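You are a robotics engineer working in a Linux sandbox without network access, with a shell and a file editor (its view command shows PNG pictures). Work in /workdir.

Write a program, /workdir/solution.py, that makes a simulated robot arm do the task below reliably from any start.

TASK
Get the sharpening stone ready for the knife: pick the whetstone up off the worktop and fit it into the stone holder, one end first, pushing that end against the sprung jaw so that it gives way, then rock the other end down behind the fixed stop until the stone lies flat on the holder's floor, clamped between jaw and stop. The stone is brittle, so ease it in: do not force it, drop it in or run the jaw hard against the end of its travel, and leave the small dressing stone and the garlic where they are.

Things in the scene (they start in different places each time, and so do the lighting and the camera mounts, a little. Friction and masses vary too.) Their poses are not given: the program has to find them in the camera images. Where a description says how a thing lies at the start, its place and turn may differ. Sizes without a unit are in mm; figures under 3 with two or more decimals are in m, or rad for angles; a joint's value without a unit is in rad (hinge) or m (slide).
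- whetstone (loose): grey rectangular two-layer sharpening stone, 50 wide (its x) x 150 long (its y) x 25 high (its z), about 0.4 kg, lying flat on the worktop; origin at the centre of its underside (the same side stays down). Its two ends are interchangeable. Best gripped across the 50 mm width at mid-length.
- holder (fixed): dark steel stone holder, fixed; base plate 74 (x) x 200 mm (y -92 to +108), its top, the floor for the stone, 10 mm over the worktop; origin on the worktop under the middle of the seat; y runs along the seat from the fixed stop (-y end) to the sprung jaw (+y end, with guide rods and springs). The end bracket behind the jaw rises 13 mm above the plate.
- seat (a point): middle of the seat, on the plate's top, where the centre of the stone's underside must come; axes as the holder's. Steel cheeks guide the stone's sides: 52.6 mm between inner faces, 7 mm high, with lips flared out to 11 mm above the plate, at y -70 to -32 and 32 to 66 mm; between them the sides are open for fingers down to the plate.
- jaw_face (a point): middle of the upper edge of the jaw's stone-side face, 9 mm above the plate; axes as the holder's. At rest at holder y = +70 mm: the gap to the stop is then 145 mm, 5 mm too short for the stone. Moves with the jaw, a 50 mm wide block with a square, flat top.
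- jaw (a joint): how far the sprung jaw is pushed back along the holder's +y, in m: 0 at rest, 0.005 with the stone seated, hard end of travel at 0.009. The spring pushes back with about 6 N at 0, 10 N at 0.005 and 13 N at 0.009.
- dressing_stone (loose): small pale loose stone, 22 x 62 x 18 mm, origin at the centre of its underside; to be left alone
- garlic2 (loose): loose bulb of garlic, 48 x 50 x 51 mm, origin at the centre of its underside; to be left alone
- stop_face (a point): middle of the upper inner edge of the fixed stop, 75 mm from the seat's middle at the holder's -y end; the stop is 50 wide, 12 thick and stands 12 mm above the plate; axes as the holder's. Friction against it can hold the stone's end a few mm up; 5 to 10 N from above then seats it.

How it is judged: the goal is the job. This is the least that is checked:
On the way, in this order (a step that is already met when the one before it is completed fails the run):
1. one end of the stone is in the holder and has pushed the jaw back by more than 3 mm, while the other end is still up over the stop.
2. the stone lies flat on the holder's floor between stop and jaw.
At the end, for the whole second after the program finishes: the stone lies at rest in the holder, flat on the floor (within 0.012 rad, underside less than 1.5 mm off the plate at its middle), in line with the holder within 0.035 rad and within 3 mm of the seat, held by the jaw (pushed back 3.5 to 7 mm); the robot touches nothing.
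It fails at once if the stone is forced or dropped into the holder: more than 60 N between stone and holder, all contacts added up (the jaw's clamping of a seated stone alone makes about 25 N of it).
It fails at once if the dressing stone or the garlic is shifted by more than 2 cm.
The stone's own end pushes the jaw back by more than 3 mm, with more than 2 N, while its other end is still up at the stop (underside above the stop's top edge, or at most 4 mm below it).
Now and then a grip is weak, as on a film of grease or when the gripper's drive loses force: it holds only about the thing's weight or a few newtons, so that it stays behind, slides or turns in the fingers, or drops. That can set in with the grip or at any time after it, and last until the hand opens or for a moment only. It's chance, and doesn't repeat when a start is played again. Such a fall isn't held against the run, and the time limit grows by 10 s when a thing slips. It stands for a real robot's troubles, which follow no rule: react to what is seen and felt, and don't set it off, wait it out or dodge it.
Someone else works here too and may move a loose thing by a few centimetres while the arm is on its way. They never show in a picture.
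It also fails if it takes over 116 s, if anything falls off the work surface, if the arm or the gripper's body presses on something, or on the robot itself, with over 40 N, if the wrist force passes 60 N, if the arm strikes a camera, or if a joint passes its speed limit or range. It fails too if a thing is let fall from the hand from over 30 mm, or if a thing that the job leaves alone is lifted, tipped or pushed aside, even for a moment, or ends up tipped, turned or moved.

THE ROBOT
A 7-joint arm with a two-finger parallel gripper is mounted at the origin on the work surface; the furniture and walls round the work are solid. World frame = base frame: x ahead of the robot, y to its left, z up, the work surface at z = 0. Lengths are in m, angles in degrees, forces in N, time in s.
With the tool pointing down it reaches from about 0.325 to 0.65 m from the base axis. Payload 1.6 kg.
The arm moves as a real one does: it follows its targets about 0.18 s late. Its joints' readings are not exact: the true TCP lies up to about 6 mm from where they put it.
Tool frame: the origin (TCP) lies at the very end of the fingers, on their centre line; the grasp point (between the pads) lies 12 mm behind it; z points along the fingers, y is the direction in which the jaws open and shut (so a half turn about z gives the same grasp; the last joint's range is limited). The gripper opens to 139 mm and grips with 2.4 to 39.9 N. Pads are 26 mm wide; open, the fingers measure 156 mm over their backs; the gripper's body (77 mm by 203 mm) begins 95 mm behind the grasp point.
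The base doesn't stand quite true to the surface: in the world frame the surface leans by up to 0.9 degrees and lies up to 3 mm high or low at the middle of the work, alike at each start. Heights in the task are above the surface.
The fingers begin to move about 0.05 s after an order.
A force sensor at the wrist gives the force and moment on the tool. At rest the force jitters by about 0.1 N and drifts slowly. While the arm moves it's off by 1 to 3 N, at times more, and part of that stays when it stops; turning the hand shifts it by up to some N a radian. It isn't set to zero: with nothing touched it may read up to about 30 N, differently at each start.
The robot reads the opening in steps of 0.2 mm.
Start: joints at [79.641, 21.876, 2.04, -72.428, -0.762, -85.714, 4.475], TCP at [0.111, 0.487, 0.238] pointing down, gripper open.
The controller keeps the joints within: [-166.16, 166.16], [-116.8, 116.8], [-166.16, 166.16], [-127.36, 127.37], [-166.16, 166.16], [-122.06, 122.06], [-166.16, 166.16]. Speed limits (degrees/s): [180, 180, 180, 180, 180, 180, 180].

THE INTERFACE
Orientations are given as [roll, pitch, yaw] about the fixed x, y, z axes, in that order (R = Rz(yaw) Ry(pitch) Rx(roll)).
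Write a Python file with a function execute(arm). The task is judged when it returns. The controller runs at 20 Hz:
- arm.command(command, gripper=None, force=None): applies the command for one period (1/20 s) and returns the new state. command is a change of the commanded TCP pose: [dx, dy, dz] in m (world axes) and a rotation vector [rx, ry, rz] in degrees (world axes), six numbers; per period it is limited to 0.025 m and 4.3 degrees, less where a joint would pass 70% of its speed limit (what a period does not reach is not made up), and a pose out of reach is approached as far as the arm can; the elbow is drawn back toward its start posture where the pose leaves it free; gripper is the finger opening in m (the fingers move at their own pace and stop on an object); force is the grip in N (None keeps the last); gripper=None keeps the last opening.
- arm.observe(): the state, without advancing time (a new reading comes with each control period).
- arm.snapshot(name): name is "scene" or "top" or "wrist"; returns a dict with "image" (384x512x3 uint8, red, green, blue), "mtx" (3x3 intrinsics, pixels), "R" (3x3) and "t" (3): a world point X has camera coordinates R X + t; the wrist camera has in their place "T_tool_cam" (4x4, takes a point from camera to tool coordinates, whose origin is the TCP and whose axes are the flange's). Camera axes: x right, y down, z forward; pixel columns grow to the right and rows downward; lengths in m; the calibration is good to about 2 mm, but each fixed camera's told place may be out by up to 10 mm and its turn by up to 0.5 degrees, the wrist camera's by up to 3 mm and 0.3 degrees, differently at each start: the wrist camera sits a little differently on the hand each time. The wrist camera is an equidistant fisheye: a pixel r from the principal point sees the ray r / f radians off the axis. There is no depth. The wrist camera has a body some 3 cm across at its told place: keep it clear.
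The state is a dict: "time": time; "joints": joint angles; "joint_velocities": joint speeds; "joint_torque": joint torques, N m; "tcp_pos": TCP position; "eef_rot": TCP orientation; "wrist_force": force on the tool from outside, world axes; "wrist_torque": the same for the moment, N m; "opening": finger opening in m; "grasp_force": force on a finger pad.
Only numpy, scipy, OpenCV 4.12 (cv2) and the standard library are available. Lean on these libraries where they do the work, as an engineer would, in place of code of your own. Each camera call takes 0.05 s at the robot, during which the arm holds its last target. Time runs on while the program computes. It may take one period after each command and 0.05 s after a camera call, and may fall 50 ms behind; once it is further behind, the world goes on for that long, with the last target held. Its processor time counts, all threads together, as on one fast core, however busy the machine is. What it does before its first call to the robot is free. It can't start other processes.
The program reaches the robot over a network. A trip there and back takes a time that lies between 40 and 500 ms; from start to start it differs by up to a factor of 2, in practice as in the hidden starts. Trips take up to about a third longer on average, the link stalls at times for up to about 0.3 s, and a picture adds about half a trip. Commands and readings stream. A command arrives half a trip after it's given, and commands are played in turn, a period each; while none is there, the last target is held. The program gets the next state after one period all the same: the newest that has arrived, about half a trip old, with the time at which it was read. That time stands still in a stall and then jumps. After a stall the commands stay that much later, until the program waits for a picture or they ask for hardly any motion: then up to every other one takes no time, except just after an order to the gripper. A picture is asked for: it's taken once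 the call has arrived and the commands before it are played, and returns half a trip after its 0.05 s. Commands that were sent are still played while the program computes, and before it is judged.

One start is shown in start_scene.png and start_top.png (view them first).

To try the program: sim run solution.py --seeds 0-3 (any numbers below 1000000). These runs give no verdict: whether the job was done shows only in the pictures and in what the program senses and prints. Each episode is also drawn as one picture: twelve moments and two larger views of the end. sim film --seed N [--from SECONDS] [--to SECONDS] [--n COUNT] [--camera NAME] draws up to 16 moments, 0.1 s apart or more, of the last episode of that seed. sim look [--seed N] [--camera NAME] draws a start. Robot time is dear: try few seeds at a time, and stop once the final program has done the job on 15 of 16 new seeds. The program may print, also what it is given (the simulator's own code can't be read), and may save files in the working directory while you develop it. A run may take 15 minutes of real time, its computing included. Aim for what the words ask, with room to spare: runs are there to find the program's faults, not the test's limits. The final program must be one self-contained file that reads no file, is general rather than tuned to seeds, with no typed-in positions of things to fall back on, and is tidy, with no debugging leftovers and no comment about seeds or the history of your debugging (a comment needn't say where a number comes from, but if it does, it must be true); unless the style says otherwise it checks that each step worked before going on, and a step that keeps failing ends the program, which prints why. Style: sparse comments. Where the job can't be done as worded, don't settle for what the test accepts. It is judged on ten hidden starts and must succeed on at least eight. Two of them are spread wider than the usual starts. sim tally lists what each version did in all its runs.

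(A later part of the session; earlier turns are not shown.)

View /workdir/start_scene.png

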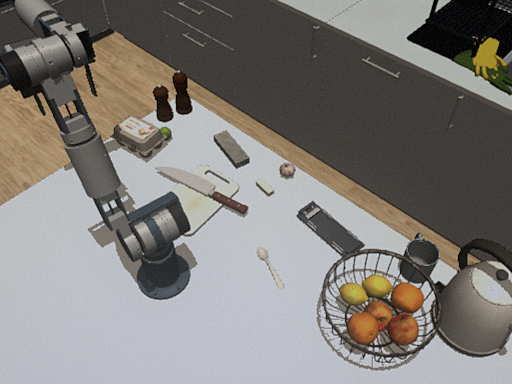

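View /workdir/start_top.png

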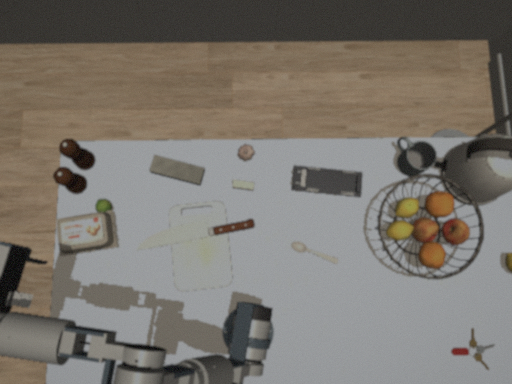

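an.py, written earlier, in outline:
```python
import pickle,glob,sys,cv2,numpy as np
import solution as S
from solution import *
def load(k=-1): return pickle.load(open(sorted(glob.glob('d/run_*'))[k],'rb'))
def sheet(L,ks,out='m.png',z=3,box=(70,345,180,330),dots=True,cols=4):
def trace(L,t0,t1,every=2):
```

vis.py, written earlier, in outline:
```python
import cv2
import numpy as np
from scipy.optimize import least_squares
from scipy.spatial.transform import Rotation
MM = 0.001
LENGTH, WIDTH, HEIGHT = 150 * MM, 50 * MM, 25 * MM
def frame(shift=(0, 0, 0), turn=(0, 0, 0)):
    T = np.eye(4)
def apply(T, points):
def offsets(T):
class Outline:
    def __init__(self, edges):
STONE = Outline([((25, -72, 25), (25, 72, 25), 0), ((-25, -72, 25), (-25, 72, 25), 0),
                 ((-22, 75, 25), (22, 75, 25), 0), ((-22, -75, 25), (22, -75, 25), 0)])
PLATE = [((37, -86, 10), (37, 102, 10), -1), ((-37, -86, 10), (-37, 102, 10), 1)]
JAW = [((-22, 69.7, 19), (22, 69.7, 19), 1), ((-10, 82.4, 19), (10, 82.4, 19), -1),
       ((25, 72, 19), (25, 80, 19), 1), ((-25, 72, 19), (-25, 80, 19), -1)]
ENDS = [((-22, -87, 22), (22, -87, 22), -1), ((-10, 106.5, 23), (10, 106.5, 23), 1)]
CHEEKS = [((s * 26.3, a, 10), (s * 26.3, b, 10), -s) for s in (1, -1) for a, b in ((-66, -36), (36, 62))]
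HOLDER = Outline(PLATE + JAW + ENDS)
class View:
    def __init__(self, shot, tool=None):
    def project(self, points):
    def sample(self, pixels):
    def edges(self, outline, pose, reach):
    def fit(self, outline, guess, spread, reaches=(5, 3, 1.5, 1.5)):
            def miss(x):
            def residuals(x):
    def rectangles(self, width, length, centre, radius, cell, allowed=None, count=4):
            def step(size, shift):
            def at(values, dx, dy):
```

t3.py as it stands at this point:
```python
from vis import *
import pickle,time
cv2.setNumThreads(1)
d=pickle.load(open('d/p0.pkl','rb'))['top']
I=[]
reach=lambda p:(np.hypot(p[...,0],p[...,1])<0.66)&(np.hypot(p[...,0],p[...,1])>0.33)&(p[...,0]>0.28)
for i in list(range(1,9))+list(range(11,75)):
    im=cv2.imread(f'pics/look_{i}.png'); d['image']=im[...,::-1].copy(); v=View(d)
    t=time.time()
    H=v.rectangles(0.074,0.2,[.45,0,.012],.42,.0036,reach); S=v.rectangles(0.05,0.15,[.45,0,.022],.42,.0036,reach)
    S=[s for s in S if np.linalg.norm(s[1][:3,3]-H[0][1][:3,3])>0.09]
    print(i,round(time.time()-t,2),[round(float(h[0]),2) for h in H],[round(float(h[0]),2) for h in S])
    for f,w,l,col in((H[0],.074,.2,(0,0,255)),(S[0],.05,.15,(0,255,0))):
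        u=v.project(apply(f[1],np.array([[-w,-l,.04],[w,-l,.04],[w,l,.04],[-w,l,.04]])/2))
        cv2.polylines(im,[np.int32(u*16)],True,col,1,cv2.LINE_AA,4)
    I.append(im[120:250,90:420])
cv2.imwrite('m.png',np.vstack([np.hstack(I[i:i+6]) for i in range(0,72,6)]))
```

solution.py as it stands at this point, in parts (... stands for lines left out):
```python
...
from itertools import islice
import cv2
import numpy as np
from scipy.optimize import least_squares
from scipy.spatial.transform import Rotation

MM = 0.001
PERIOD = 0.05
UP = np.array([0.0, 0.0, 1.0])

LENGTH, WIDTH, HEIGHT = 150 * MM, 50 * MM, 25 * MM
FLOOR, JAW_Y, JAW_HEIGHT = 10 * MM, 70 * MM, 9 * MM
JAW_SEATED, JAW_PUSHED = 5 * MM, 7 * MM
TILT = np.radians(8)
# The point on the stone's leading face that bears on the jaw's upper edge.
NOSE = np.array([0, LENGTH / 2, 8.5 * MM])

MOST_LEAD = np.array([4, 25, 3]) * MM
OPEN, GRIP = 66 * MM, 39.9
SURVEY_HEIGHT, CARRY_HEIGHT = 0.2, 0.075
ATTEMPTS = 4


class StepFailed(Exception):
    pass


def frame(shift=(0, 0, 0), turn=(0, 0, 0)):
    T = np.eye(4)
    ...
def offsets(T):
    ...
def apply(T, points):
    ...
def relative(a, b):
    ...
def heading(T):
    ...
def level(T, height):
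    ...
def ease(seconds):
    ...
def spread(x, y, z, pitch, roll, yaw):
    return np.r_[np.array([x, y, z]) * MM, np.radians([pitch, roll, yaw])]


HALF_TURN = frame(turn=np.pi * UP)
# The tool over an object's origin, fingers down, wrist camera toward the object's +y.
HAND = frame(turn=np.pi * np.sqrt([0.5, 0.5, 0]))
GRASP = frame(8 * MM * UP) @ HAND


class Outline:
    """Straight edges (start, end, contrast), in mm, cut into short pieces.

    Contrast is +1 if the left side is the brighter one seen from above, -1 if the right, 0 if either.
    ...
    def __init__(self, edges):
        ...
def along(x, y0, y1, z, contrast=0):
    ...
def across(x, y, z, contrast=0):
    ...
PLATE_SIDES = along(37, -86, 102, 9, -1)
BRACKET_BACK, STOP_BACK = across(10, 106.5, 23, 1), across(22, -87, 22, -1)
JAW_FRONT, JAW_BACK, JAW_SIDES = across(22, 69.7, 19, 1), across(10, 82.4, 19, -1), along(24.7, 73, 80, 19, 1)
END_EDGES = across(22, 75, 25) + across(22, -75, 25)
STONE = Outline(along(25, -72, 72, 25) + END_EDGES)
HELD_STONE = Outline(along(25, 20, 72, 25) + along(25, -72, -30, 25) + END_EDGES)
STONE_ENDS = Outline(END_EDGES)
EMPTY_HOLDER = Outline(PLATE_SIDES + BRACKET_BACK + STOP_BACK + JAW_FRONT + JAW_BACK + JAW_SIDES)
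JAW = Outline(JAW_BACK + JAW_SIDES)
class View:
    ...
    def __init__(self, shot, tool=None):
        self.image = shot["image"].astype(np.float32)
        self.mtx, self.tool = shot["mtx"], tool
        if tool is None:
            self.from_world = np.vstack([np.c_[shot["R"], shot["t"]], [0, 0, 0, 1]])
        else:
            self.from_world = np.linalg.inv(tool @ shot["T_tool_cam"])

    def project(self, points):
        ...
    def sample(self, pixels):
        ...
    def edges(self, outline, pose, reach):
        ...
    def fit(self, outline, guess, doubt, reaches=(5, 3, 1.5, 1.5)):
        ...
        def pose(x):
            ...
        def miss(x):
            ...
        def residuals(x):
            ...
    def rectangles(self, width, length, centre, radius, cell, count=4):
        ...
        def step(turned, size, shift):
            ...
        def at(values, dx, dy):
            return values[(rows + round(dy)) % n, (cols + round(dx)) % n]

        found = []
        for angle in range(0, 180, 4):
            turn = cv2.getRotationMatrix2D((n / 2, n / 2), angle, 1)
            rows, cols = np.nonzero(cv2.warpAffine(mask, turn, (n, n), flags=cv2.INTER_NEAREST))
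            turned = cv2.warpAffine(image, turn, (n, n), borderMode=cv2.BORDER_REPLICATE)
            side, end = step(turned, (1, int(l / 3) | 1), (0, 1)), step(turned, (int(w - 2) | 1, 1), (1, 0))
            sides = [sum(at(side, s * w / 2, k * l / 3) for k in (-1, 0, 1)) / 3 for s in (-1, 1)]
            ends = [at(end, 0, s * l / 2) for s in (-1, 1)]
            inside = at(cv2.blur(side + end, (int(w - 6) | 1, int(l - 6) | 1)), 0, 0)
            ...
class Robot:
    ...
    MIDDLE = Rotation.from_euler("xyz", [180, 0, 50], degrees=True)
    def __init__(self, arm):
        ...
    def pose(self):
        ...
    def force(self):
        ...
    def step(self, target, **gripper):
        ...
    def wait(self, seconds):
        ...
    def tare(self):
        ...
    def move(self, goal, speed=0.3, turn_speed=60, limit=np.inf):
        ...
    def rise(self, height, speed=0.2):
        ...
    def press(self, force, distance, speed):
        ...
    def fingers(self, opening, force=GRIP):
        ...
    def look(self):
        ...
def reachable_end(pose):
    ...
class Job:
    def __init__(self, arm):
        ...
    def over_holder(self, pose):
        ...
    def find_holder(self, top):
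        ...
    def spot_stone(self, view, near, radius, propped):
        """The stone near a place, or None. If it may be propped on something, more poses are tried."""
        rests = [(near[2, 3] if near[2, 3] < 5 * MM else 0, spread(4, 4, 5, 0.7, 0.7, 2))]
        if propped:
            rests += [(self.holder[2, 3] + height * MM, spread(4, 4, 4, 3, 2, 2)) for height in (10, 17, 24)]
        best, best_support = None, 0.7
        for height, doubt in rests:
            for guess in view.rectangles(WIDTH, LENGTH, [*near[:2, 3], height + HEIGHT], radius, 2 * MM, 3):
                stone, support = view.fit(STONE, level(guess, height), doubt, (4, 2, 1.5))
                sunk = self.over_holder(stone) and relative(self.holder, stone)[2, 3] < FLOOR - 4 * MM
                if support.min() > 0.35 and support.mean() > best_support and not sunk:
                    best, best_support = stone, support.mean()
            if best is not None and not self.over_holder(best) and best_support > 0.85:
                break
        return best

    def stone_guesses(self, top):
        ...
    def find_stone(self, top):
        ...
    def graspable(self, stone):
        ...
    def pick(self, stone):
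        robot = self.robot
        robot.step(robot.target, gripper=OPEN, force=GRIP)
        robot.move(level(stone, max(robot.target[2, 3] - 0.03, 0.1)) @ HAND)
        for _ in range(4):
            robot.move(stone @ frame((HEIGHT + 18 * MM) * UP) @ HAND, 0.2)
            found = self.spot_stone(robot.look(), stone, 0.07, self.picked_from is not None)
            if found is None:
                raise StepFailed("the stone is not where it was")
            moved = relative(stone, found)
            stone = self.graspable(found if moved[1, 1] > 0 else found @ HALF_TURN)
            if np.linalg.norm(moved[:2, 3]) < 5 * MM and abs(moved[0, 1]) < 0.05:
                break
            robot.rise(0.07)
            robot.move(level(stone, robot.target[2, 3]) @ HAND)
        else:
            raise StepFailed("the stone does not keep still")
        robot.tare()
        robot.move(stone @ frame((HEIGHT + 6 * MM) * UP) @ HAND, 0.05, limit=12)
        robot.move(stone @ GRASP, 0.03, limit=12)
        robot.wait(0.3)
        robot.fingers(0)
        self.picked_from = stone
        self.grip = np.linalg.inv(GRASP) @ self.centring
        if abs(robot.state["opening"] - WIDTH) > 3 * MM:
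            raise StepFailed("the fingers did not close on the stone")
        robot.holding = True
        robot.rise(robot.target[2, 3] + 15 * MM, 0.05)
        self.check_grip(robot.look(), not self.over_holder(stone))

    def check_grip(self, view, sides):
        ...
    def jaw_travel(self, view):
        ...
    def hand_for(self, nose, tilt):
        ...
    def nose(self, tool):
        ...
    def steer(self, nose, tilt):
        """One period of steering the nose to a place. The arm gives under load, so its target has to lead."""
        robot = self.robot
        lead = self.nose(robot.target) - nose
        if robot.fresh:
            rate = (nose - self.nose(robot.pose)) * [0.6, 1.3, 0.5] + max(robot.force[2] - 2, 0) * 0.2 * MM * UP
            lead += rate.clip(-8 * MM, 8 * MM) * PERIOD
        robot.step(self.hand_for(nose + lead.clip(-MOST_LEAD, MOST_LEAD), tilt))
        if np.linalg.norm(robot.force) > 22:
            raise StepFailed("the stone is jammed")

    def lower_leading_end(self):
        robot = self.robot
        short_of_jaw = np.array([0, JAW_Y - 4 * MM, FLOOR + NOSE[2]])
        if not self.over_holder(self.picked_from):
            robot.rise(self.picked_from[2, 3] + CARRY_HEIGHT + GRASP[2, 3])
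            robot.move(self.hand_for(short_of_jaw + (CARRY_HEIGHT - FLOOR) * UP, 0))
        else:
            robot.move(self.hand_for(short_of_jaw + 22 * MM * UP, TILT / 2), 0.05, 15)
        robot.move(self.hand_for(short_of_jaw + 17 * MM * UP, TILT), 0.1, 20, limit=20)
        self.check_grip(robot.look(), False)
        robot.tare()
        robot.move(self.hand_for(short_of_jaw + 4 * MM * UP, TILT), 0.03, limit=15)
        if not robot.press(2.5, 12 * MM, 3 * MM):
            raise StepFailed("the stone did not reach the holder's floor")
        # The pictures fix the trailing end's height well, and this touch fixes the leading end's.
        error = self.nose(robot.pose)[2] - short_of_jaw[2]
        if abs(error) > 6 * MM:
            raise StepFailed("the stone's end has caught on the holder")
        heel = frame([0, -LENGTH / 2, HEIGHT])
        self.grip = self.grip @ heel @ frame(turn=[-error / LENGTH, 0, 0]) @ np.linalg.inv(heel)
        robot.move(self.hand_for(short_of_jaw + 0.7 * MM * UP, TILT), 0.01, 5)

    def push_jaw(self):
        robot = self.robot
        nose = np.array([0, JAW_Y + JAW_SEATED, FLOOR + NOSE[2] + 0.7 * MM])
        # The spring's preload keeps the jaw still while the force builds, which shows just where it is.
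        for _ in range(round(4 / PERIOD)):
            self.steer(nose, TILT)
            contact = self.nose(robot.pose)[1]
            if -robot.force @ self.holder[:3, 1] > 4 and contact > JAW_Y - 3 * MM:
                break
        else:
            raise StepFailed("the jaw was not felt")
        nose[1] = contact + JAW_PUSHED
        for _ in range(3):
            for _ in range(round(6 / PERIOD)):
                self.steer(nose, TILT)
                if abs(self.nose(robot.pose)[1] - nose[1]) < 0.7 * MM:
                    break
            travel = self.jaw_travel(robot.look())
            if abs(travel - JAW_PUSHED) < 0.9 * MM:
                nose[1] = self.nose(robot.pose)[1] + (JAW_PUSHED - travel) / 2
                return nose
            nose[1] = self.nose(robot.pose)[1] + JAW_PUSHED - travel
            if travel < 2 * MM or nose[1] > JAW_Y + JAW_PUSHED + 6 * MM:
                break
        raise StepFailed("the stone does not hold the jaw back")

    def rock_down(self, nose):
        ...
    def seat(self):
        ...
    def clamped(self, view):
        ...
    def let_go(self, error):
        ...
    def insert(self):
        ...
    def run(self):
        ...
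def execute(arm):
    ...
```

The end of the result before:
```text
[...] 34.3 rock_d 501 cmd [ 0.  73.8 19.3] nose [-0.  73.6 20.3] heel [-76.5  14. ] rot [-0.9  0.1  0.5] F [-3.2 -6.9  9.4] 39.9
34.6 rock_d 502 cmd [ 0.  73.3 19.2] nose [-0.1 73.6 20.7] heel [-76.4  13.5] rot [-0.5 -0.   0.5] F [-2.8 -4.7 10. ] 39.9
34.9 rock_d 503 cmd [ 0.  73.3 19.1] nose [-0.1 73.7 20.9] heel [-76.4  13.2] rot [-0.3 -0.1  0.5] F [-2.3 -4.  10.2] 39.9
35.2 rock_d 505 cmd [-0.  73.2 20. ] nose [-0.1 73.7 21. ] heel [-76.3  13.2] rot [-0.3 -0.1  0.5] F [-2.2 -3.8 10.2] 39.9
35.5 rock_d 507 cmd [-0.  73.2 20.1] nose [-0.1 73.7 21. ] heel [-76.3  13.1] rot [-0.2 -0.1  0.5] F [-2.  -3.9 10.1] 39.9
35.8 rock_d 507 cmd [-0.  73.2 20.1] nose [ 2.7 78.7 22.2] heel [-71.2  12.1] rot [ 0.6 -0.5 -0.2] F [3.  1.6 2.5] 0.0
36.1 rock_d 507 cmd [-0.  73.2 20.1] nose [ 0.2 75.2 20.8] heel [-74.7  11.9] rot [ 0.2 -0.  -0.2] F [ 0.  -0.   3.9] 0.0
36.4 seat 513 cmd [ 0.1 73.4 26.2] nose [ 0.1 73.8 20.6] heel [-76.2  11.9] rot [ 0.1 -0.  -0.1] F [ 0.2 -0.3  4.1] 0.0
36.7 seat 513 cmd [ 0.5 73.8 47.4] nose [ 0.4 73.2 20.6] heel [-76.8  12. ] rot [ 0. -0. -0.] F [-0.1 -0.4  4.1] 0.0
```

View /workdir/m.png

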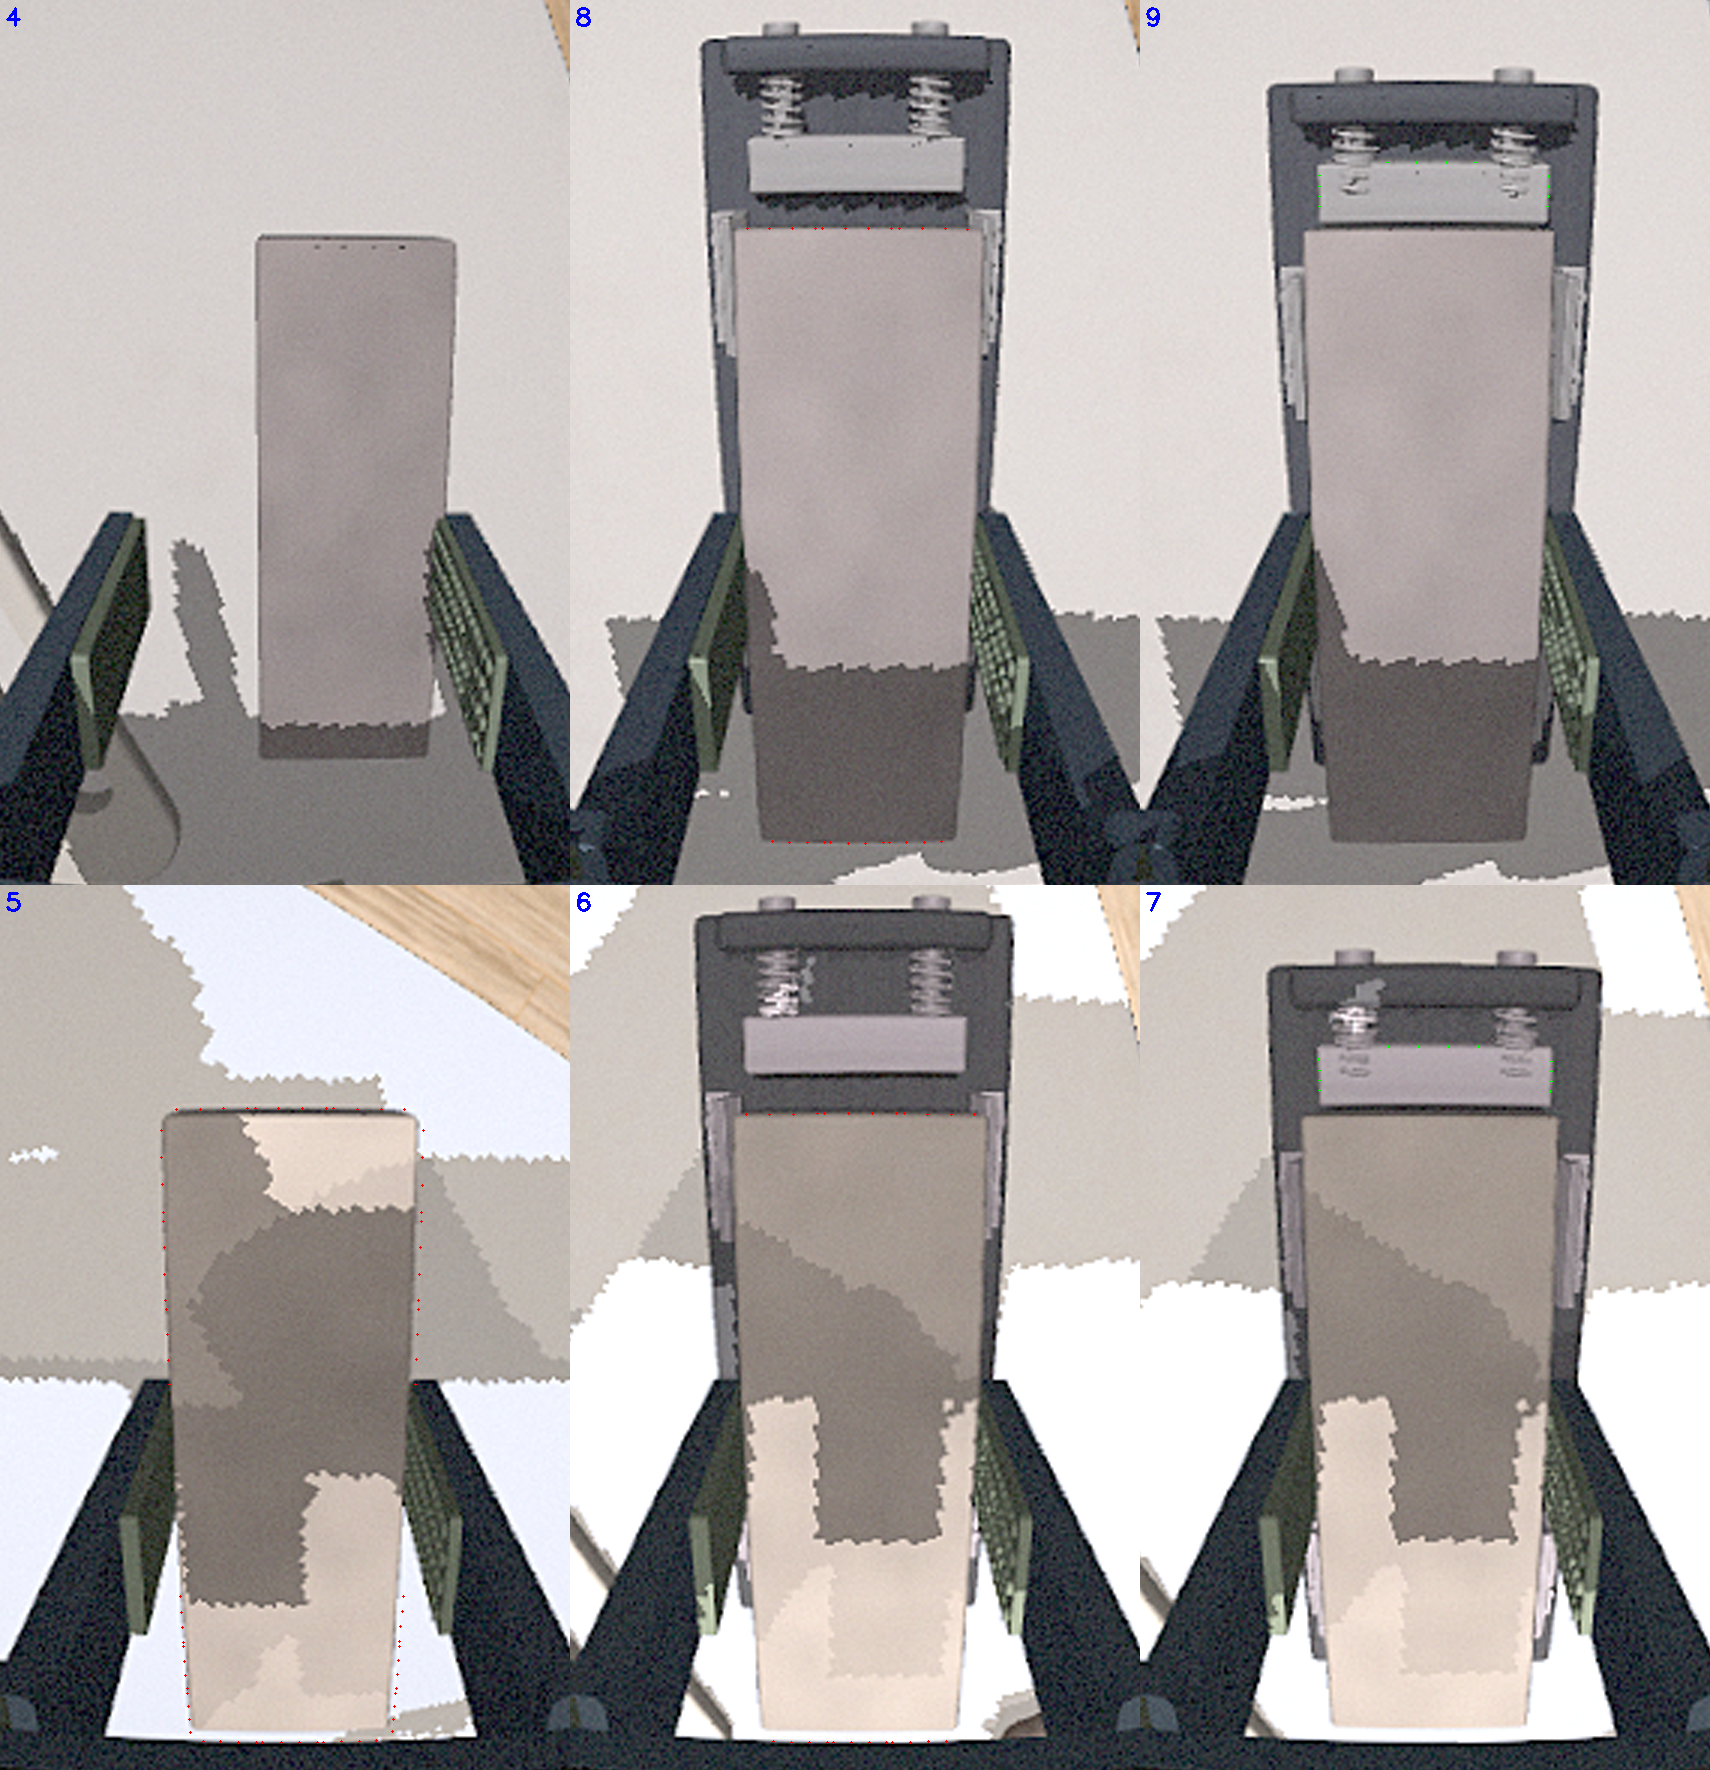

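```bash
cd /workdir; for s in $(seq 100 123); do sim look --seed $s --camera wrist; done > looks.txt; cat > t7.py <<'E'
from an import *
rows=[]
for l in open('looks.txt'):
    im=cv2.imread(l.split()[-1]).astype(float)[300:384,235:275].mean(2); p=np.median(im,axis=1); rows.append(300+int(np.argmin(np.diff(p))))
print(sorted(rows))
sh=lambda T:np.r_[offsets(T)[:3]*1e3,np.degrees(offsets(T)[3:])]
Ls=[load(k) for k in range(-6,0)]
for L in Ls:
    v=View(*L['views'][4][:2]); good=[f[2] for f in L['fits'] if f[1]=='STONE' and f[0] in (4,6) and f[3].mean()>.85][0]
    for cell,reach in ((2,(4,2,1.5)),(3,(6,3,1.5)),(2.5,(6,3,1.5,1.5))):
        o=[]
        for dz in (-10,-6,0,6,10):
            h=good[2,3]+dz*MM
            fits=[v.fit(STONE,level(g,h),spread(4,4,5,.7,.7,2),reach) for g in v.rectangles(WIDTH,LENGTH,[*good[:2,3],h+HEIGHT],.07,cell*MM,3)]
            T,s=max(fits,key=lambda f:f[1].mean()); o.append('%.2f/%.2f %.1f'%(s.mean(),s.min(),(T[2,3]-good[2,3])*1e3))
        print(cell,o)
s3=[L for L in Ls if abs(L['views'][-1][3][1,3]-.267)<.002][0]
sheet(s3,[7,9],cols=2,z=7,box=(60,150,200,310))
E
python3 t7.py
```

View /workdir/m.png

```text
[333, 334, 334, 336, 337, 339, 340, 340, 340, 341, 341, 342, 343, 343, 344, 345, 345, 346, 346, 348, 348, 348, 351, 352]
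2 ['0.96/0.90 -0.1', '0.96/0.89 -0.0', '0.96/0.89 0.0', '0.66/0.05 9.9', '0.66/0.05 10.2']
3 ['0.96/0.89 -0.1', '0.96/0.89 -0.0', '0.96/0.89 0.0', '0.96/0.89 0.1', '0.96/0.89 0.2']
2.5 ['0.96/0.89 -0.1', '0.96/0.89 -0.0', '0.96/0.89 0.0', '0.96/0.89 0.1', '0.65/0.04 10.5']
2 ['0.95/0.86 -2.6', '0.96/0.89 -0.3', '0.94/0.80 0.0', '0.68/0.51 -0.5', '0.68/0.52 -0.5']
3 ['0.94/0.80 -0.1', '0.94/0.80 -0.1', '0.94/0.80 -0.0', '0.94/0.80 0.1', '0.94/0.81 0.1']
2.5 ['0.61/0.31 -0.2', '0.96/0.89 -0.3', '0.96/0.89 -0.2', '0.94/0.80 0.1', '0.56/0.00 0.1']
2 ['0.97/0.95 -0.7', '0.97/0.96 -0.7', '0.99/0.98 -0.0', '0.73/0.00 0.2', '0.67/0.02 0.8']
3 ['0.43/0.20 -8.4', '0.97/0.95 -0.7', '0.73/0.00 0.1', '0.73/0.00 0.2', '0.82/0.55 1.8']
2.5 ['0.51/0.33 -9.5', '0.97/0.95 -0.7', '0.97/0.95 -0.6', '0.99/0.98 0.0', '0.73/0.00 0.3']
2 ['0.37/0.29 -15.3', '0.98/0.95 -0.8', '0.96/0.91 -0.1', '0.96/0.92 0.0', '0.66/0.26 -0.6']
3 ['0.55/0.02 -30.6', '0.53/0.00 -29.8', '0.96/0.91 -0.1', '0.96/0.91 0.0', '0.60/0.00 -0.2']
2.5 ['0.72/0.65 -0.5', '0.98/0.95 -0.8', '0.96/0.91 -0.1', '0.96/0.92 0.0', '0.96/0.92 0.1']
2 ['0.79/0.55 -3.1', '0.79/0.56 -3.0', '0.99/0.99 -0.0', '0.66/0.00 -0.1', '0.99/0.98 0.1']
3 ['0.99/0.99 -0.1', '0.99/0.99 -0.1', '0.99/0.99 -0.0', '0.99/0.99 0.0', '0.99/0.98 0.1']
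2.5 ['0.99/0.99 -0.1', '0.99/0.99 -0.1', '0.99/0.99 -0.0', '0.99/0.99 0.0', '0.99/0.98 0.1']
2 ['0.97/0.94 -2.1', '0.98/0.95 -1.3', '0.98/0.95 -1.2', '0.49/0.00 1.3', '0.54/0.33 12.4']
3 ['0.80/0.24 -19.5', '0.98/0.95 -1.3', '0.98/0.95 -1.2', '0.98/0.95 -1.1', '0.98/0.94 -1.1']
2.5 ['0.98/0.95 -1.3', '0.98/0.95 -1.3', '0.98/0.95 -1.2', '0.98/0.95 -1.1', '0.55/0.22 5.3']
```

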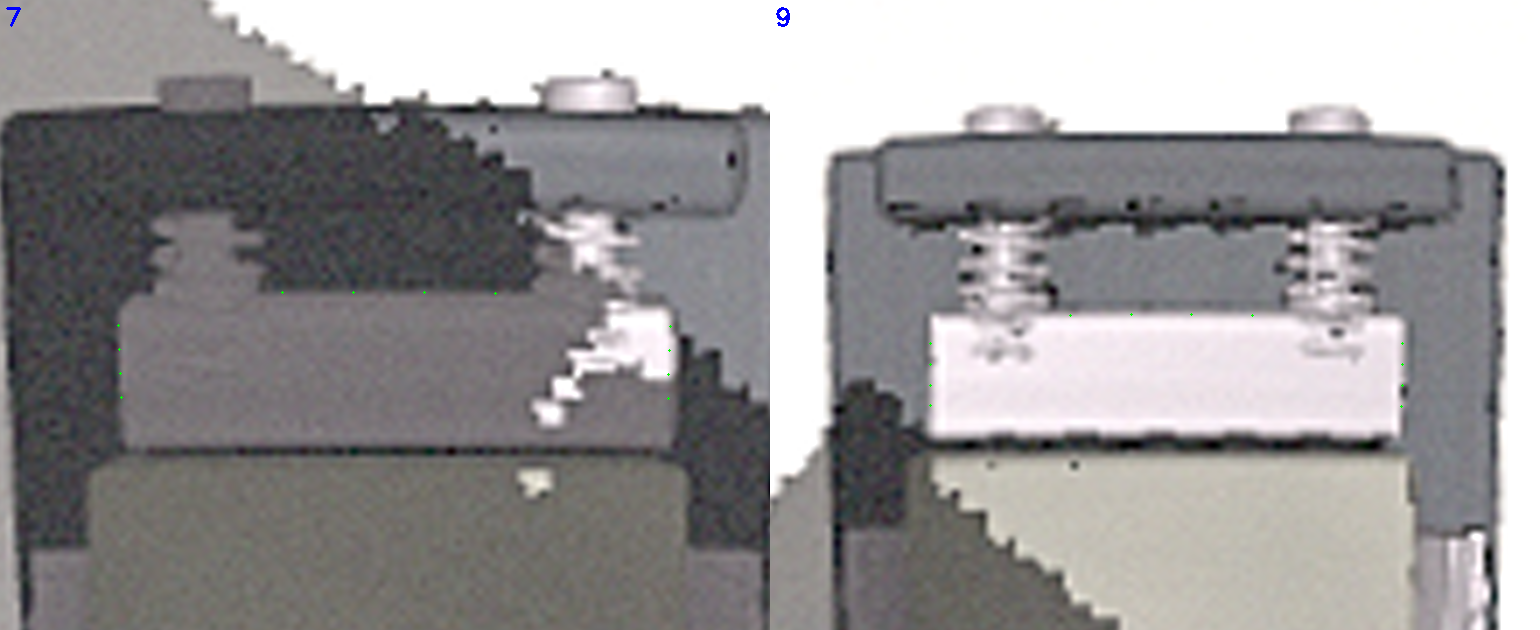

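```bash
cd /workdir; python3 - <<'E'
s=open('solution.py').read()
def rep(a,b):
    global s
    assert s.count(a)==1,a
    s=s.replace(a,b)
rep("GRASP = frame(8 * MM * UP) @ HAND","# A little off the middle, so that the gripper's body hides neither end of the stone from the camera.\nGRASP = frame([0, -5 * MM, 9 * MM]) @ HAND")
rep('''            self.from_world = np.linalg.inv(tool @ shot["T_tool_cam"])
''','''            self.from_world = np.linalg.inv(tool @ shot["T_tool_cam"])
            self.image = self.image[:ROWS_CLEAR_OF_GRIPPER]
''')
rep("ATTEMPTS = 4\n","ROWS_CLEAR_OF_GRIPPER = 331\nATTEMPTS = 4\n")
rep("5 * MM, 7 * MM","5 * MM, 6.8 * MM")
rep("np.array([4, 25, 3])","np.array([7, 25, 7])")
rep('''            ends = [at(end, 0, s * l / 2) for s in (-1, 1)]
''','''            ends = [at(cv2.dilate(end, np.ones((3, 1))), 0, s * l / 2) for s in (-1, 1)]
''')
rep('''            rate = (nose - self.nose(robot.pose)) * [0.6, 1.3, 0.5] + max(robot.force[2] - 2, 0) * 0.2 * MM * UP
''','''            rate = (nose - self.nose(robot.pose)) * [0.5, 1.3, 0.4]
            load = robot.force @ self.holder[:3, :3]
            if load[1] < -4:
                rate += (load - load.clip(-1, 1)) * [0.45, 0, 0.25] * MM
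''')
a=s.index("            travel = self.jaw_travel(robot.look())\n            if abs("); b=s.index("        raise StepFailed(\"the stone does not hold")
s=s[:a]+'''            # The picture errs on the high side; if it shows less than was felt, the stone has slid in the fingers.
            travel = self.jaw_travel(robot.look())
            slide = self.nose(robot.pose)[1] - contact - travel
            if slide > 0.7 * MM:
                contact += slide
                nose[1] += slide
            if travel < 2 * MM or contact > JAW_Y + 6 * MM:
                break
            if travel > JAW_SEATED + 0.7 * MM:
                return nose
'''+s[b:]
rep("robot.move(stone @ frame((HEIGHT + 18 * MM) * UP) @ HAND, 0.2)","robot.move(stone @ frame(36 * MM * UP) @ GRASP, 0.2)")
rep("robot.move(stone @ frame((HEIGHT + 6 * MM) * UP) @ HAND, 0.05, limit=12)\n        robot.move(stone @ GRASP, 0.03, limit=12)","robot.move(stone @ GRASP, 0.035, limit=12)")
rep("robot.press(2.5, 12 * MM, 3 * MM)","robot.press(2, 12 * MM, 3 * MM)")
rep("0.7 * MM * UP, TILT), 0.01, 5)","0.7 * MM * UP, TILT), 0.03, 10)")
a=s.index("        rests = [(near[2, 3]"); b=s.index("        if propped:")
s=s[:a]+'''        ground = near[2, 3] if near[2, 3] < 5 * MM else 0
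        rests = [(ground + height * MM, spread(4, 4, 5, 0.7, 0.7, 2)) for height in (-3, -9, 3)]
'''+s[b:]
rep("radius, 2 * MM, 3)","radius, 2.5 * MM, 3)")
rep("doubt, (4, 2, 1.5))","doubt, (6, 3, 1.5))")
open('solution.py','w').write(s)
E
cat > t8.py <<'E'
from an import *
import time
Ls=[load(k) for k in range(-6,0)]
for L in Ls:
    j=Job.__new__(Job); j.holder=L['views'][-1][3]
    for k,r in ((3,.15),(4,.07)):
        v=View(*L['views'][k][:2]); good=[f[2] for f in L['fits'] if f[1]=='STONE' and f[0] in (4,6) and f[3].mean()>.85][0]
        o=[];t=time.time()
        for dz in (-10,-6,0,6,10):
            T=j.spot_stone(v,frame([0,0,dz*MM])@good,r,False); o.append(None if T is None else ((T-good)[:3,3]*1e3).round(1))
        print(k,*o,'%.1f'%((time.time()-t)/5))
E
python3 t8.py
sed -e 's/from vis import \*/from solution import */' -e 's/,reach)/)/g' -e 's/^    S=\[s for s.*/    S=[(0,s) for s in S if np.linalg.norm(s[:3,3]-H[0][:3,3])>0.09]; H=[(0,h) for h in H]/' -e '/print(i,/d' t3.py > t3b.py; python3 t3b.py
```

View /workdir/m.png

```text
3 [ 2.  -1.5 -0.9] [ 2.  -1.5 -1. ] [ 1.9 -1.5 -0.7] [ 1.9 -1.5 -0.4] [ 1.8 -1.5 -0.2] 0.6
4 [ 0.  -0.  -0.1] [ 0.   0.  -0.1] [-0.  0.  0.] [-0.   0.   0.1] [-0.   0.   0.1] 0.2
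3 [-1.9  0.4 15. ] [-1.8  0.5 15.3] [-1.7  0.5 15.9] [-1.7  0.5 15.9] [-1.6  0.5 16. ] 1.1
4 [-0.1 -0.  -0.2] [-0.  -0.  -0.1] [-0. -0. -0.] [ 0. -0.  0.] [ 0. -0. -0.] 0.2
3 [ 1.7 -2.1  2. ] [ 1.8 -2.1  2.2] [ 1.9 -2.   2.7] [ 2.  -2.   3.2] [ 2. -2.  3.] 0.4
4 [-0.8 -0.5 -0.7] [-0.9 -0.5 -0.7] [-0.8 -0.5 -0.7] [-0.8 -0.5 -0.6] [-0.8 -0.5 -0.6] 0.3
3 [-0.1 -0.5  3.9] [-0.1 -0.5  3.8] [-0.  -0.6  4.3] [ 0.1 -0.7  4.6] [ 0.  -0.7  4.4] 0.6
4 [-1.1  0.7 -0.8] [-1.1  0.7 -0.8] [-0.   0.  -0.1] [-0.  0. -0.] [-0.   0.  -0.1] 0.3
3 [0.3 0.1 1.6] [0.4 0.2 1.8] [0.5 0.2 2.2] [0.6 0.2 2.5] [0.6 0.2 2.7] 0.4
4 [-0.  -0.  -0.1] [-0.  -0.  -0.1] [-0. -0. -0.] [ 0. -0.  0.] [0. 0. 0.] 0.3
3 [-15.4   9.1   6.2] [-15.3   9.2   6.5] [-14.9   9.4   7.6] [-14.8   9.5   8. ] [-14.8   9.6   8.3] 0.5
4 [-0.5 -0.3 -1.3] [-0.5 -0.3 -1.2] [-0.5 -0.3 -1.2] [-0.5 -0.3 -1.2] [-0.5 -0.3 -1.1] 0.4
```

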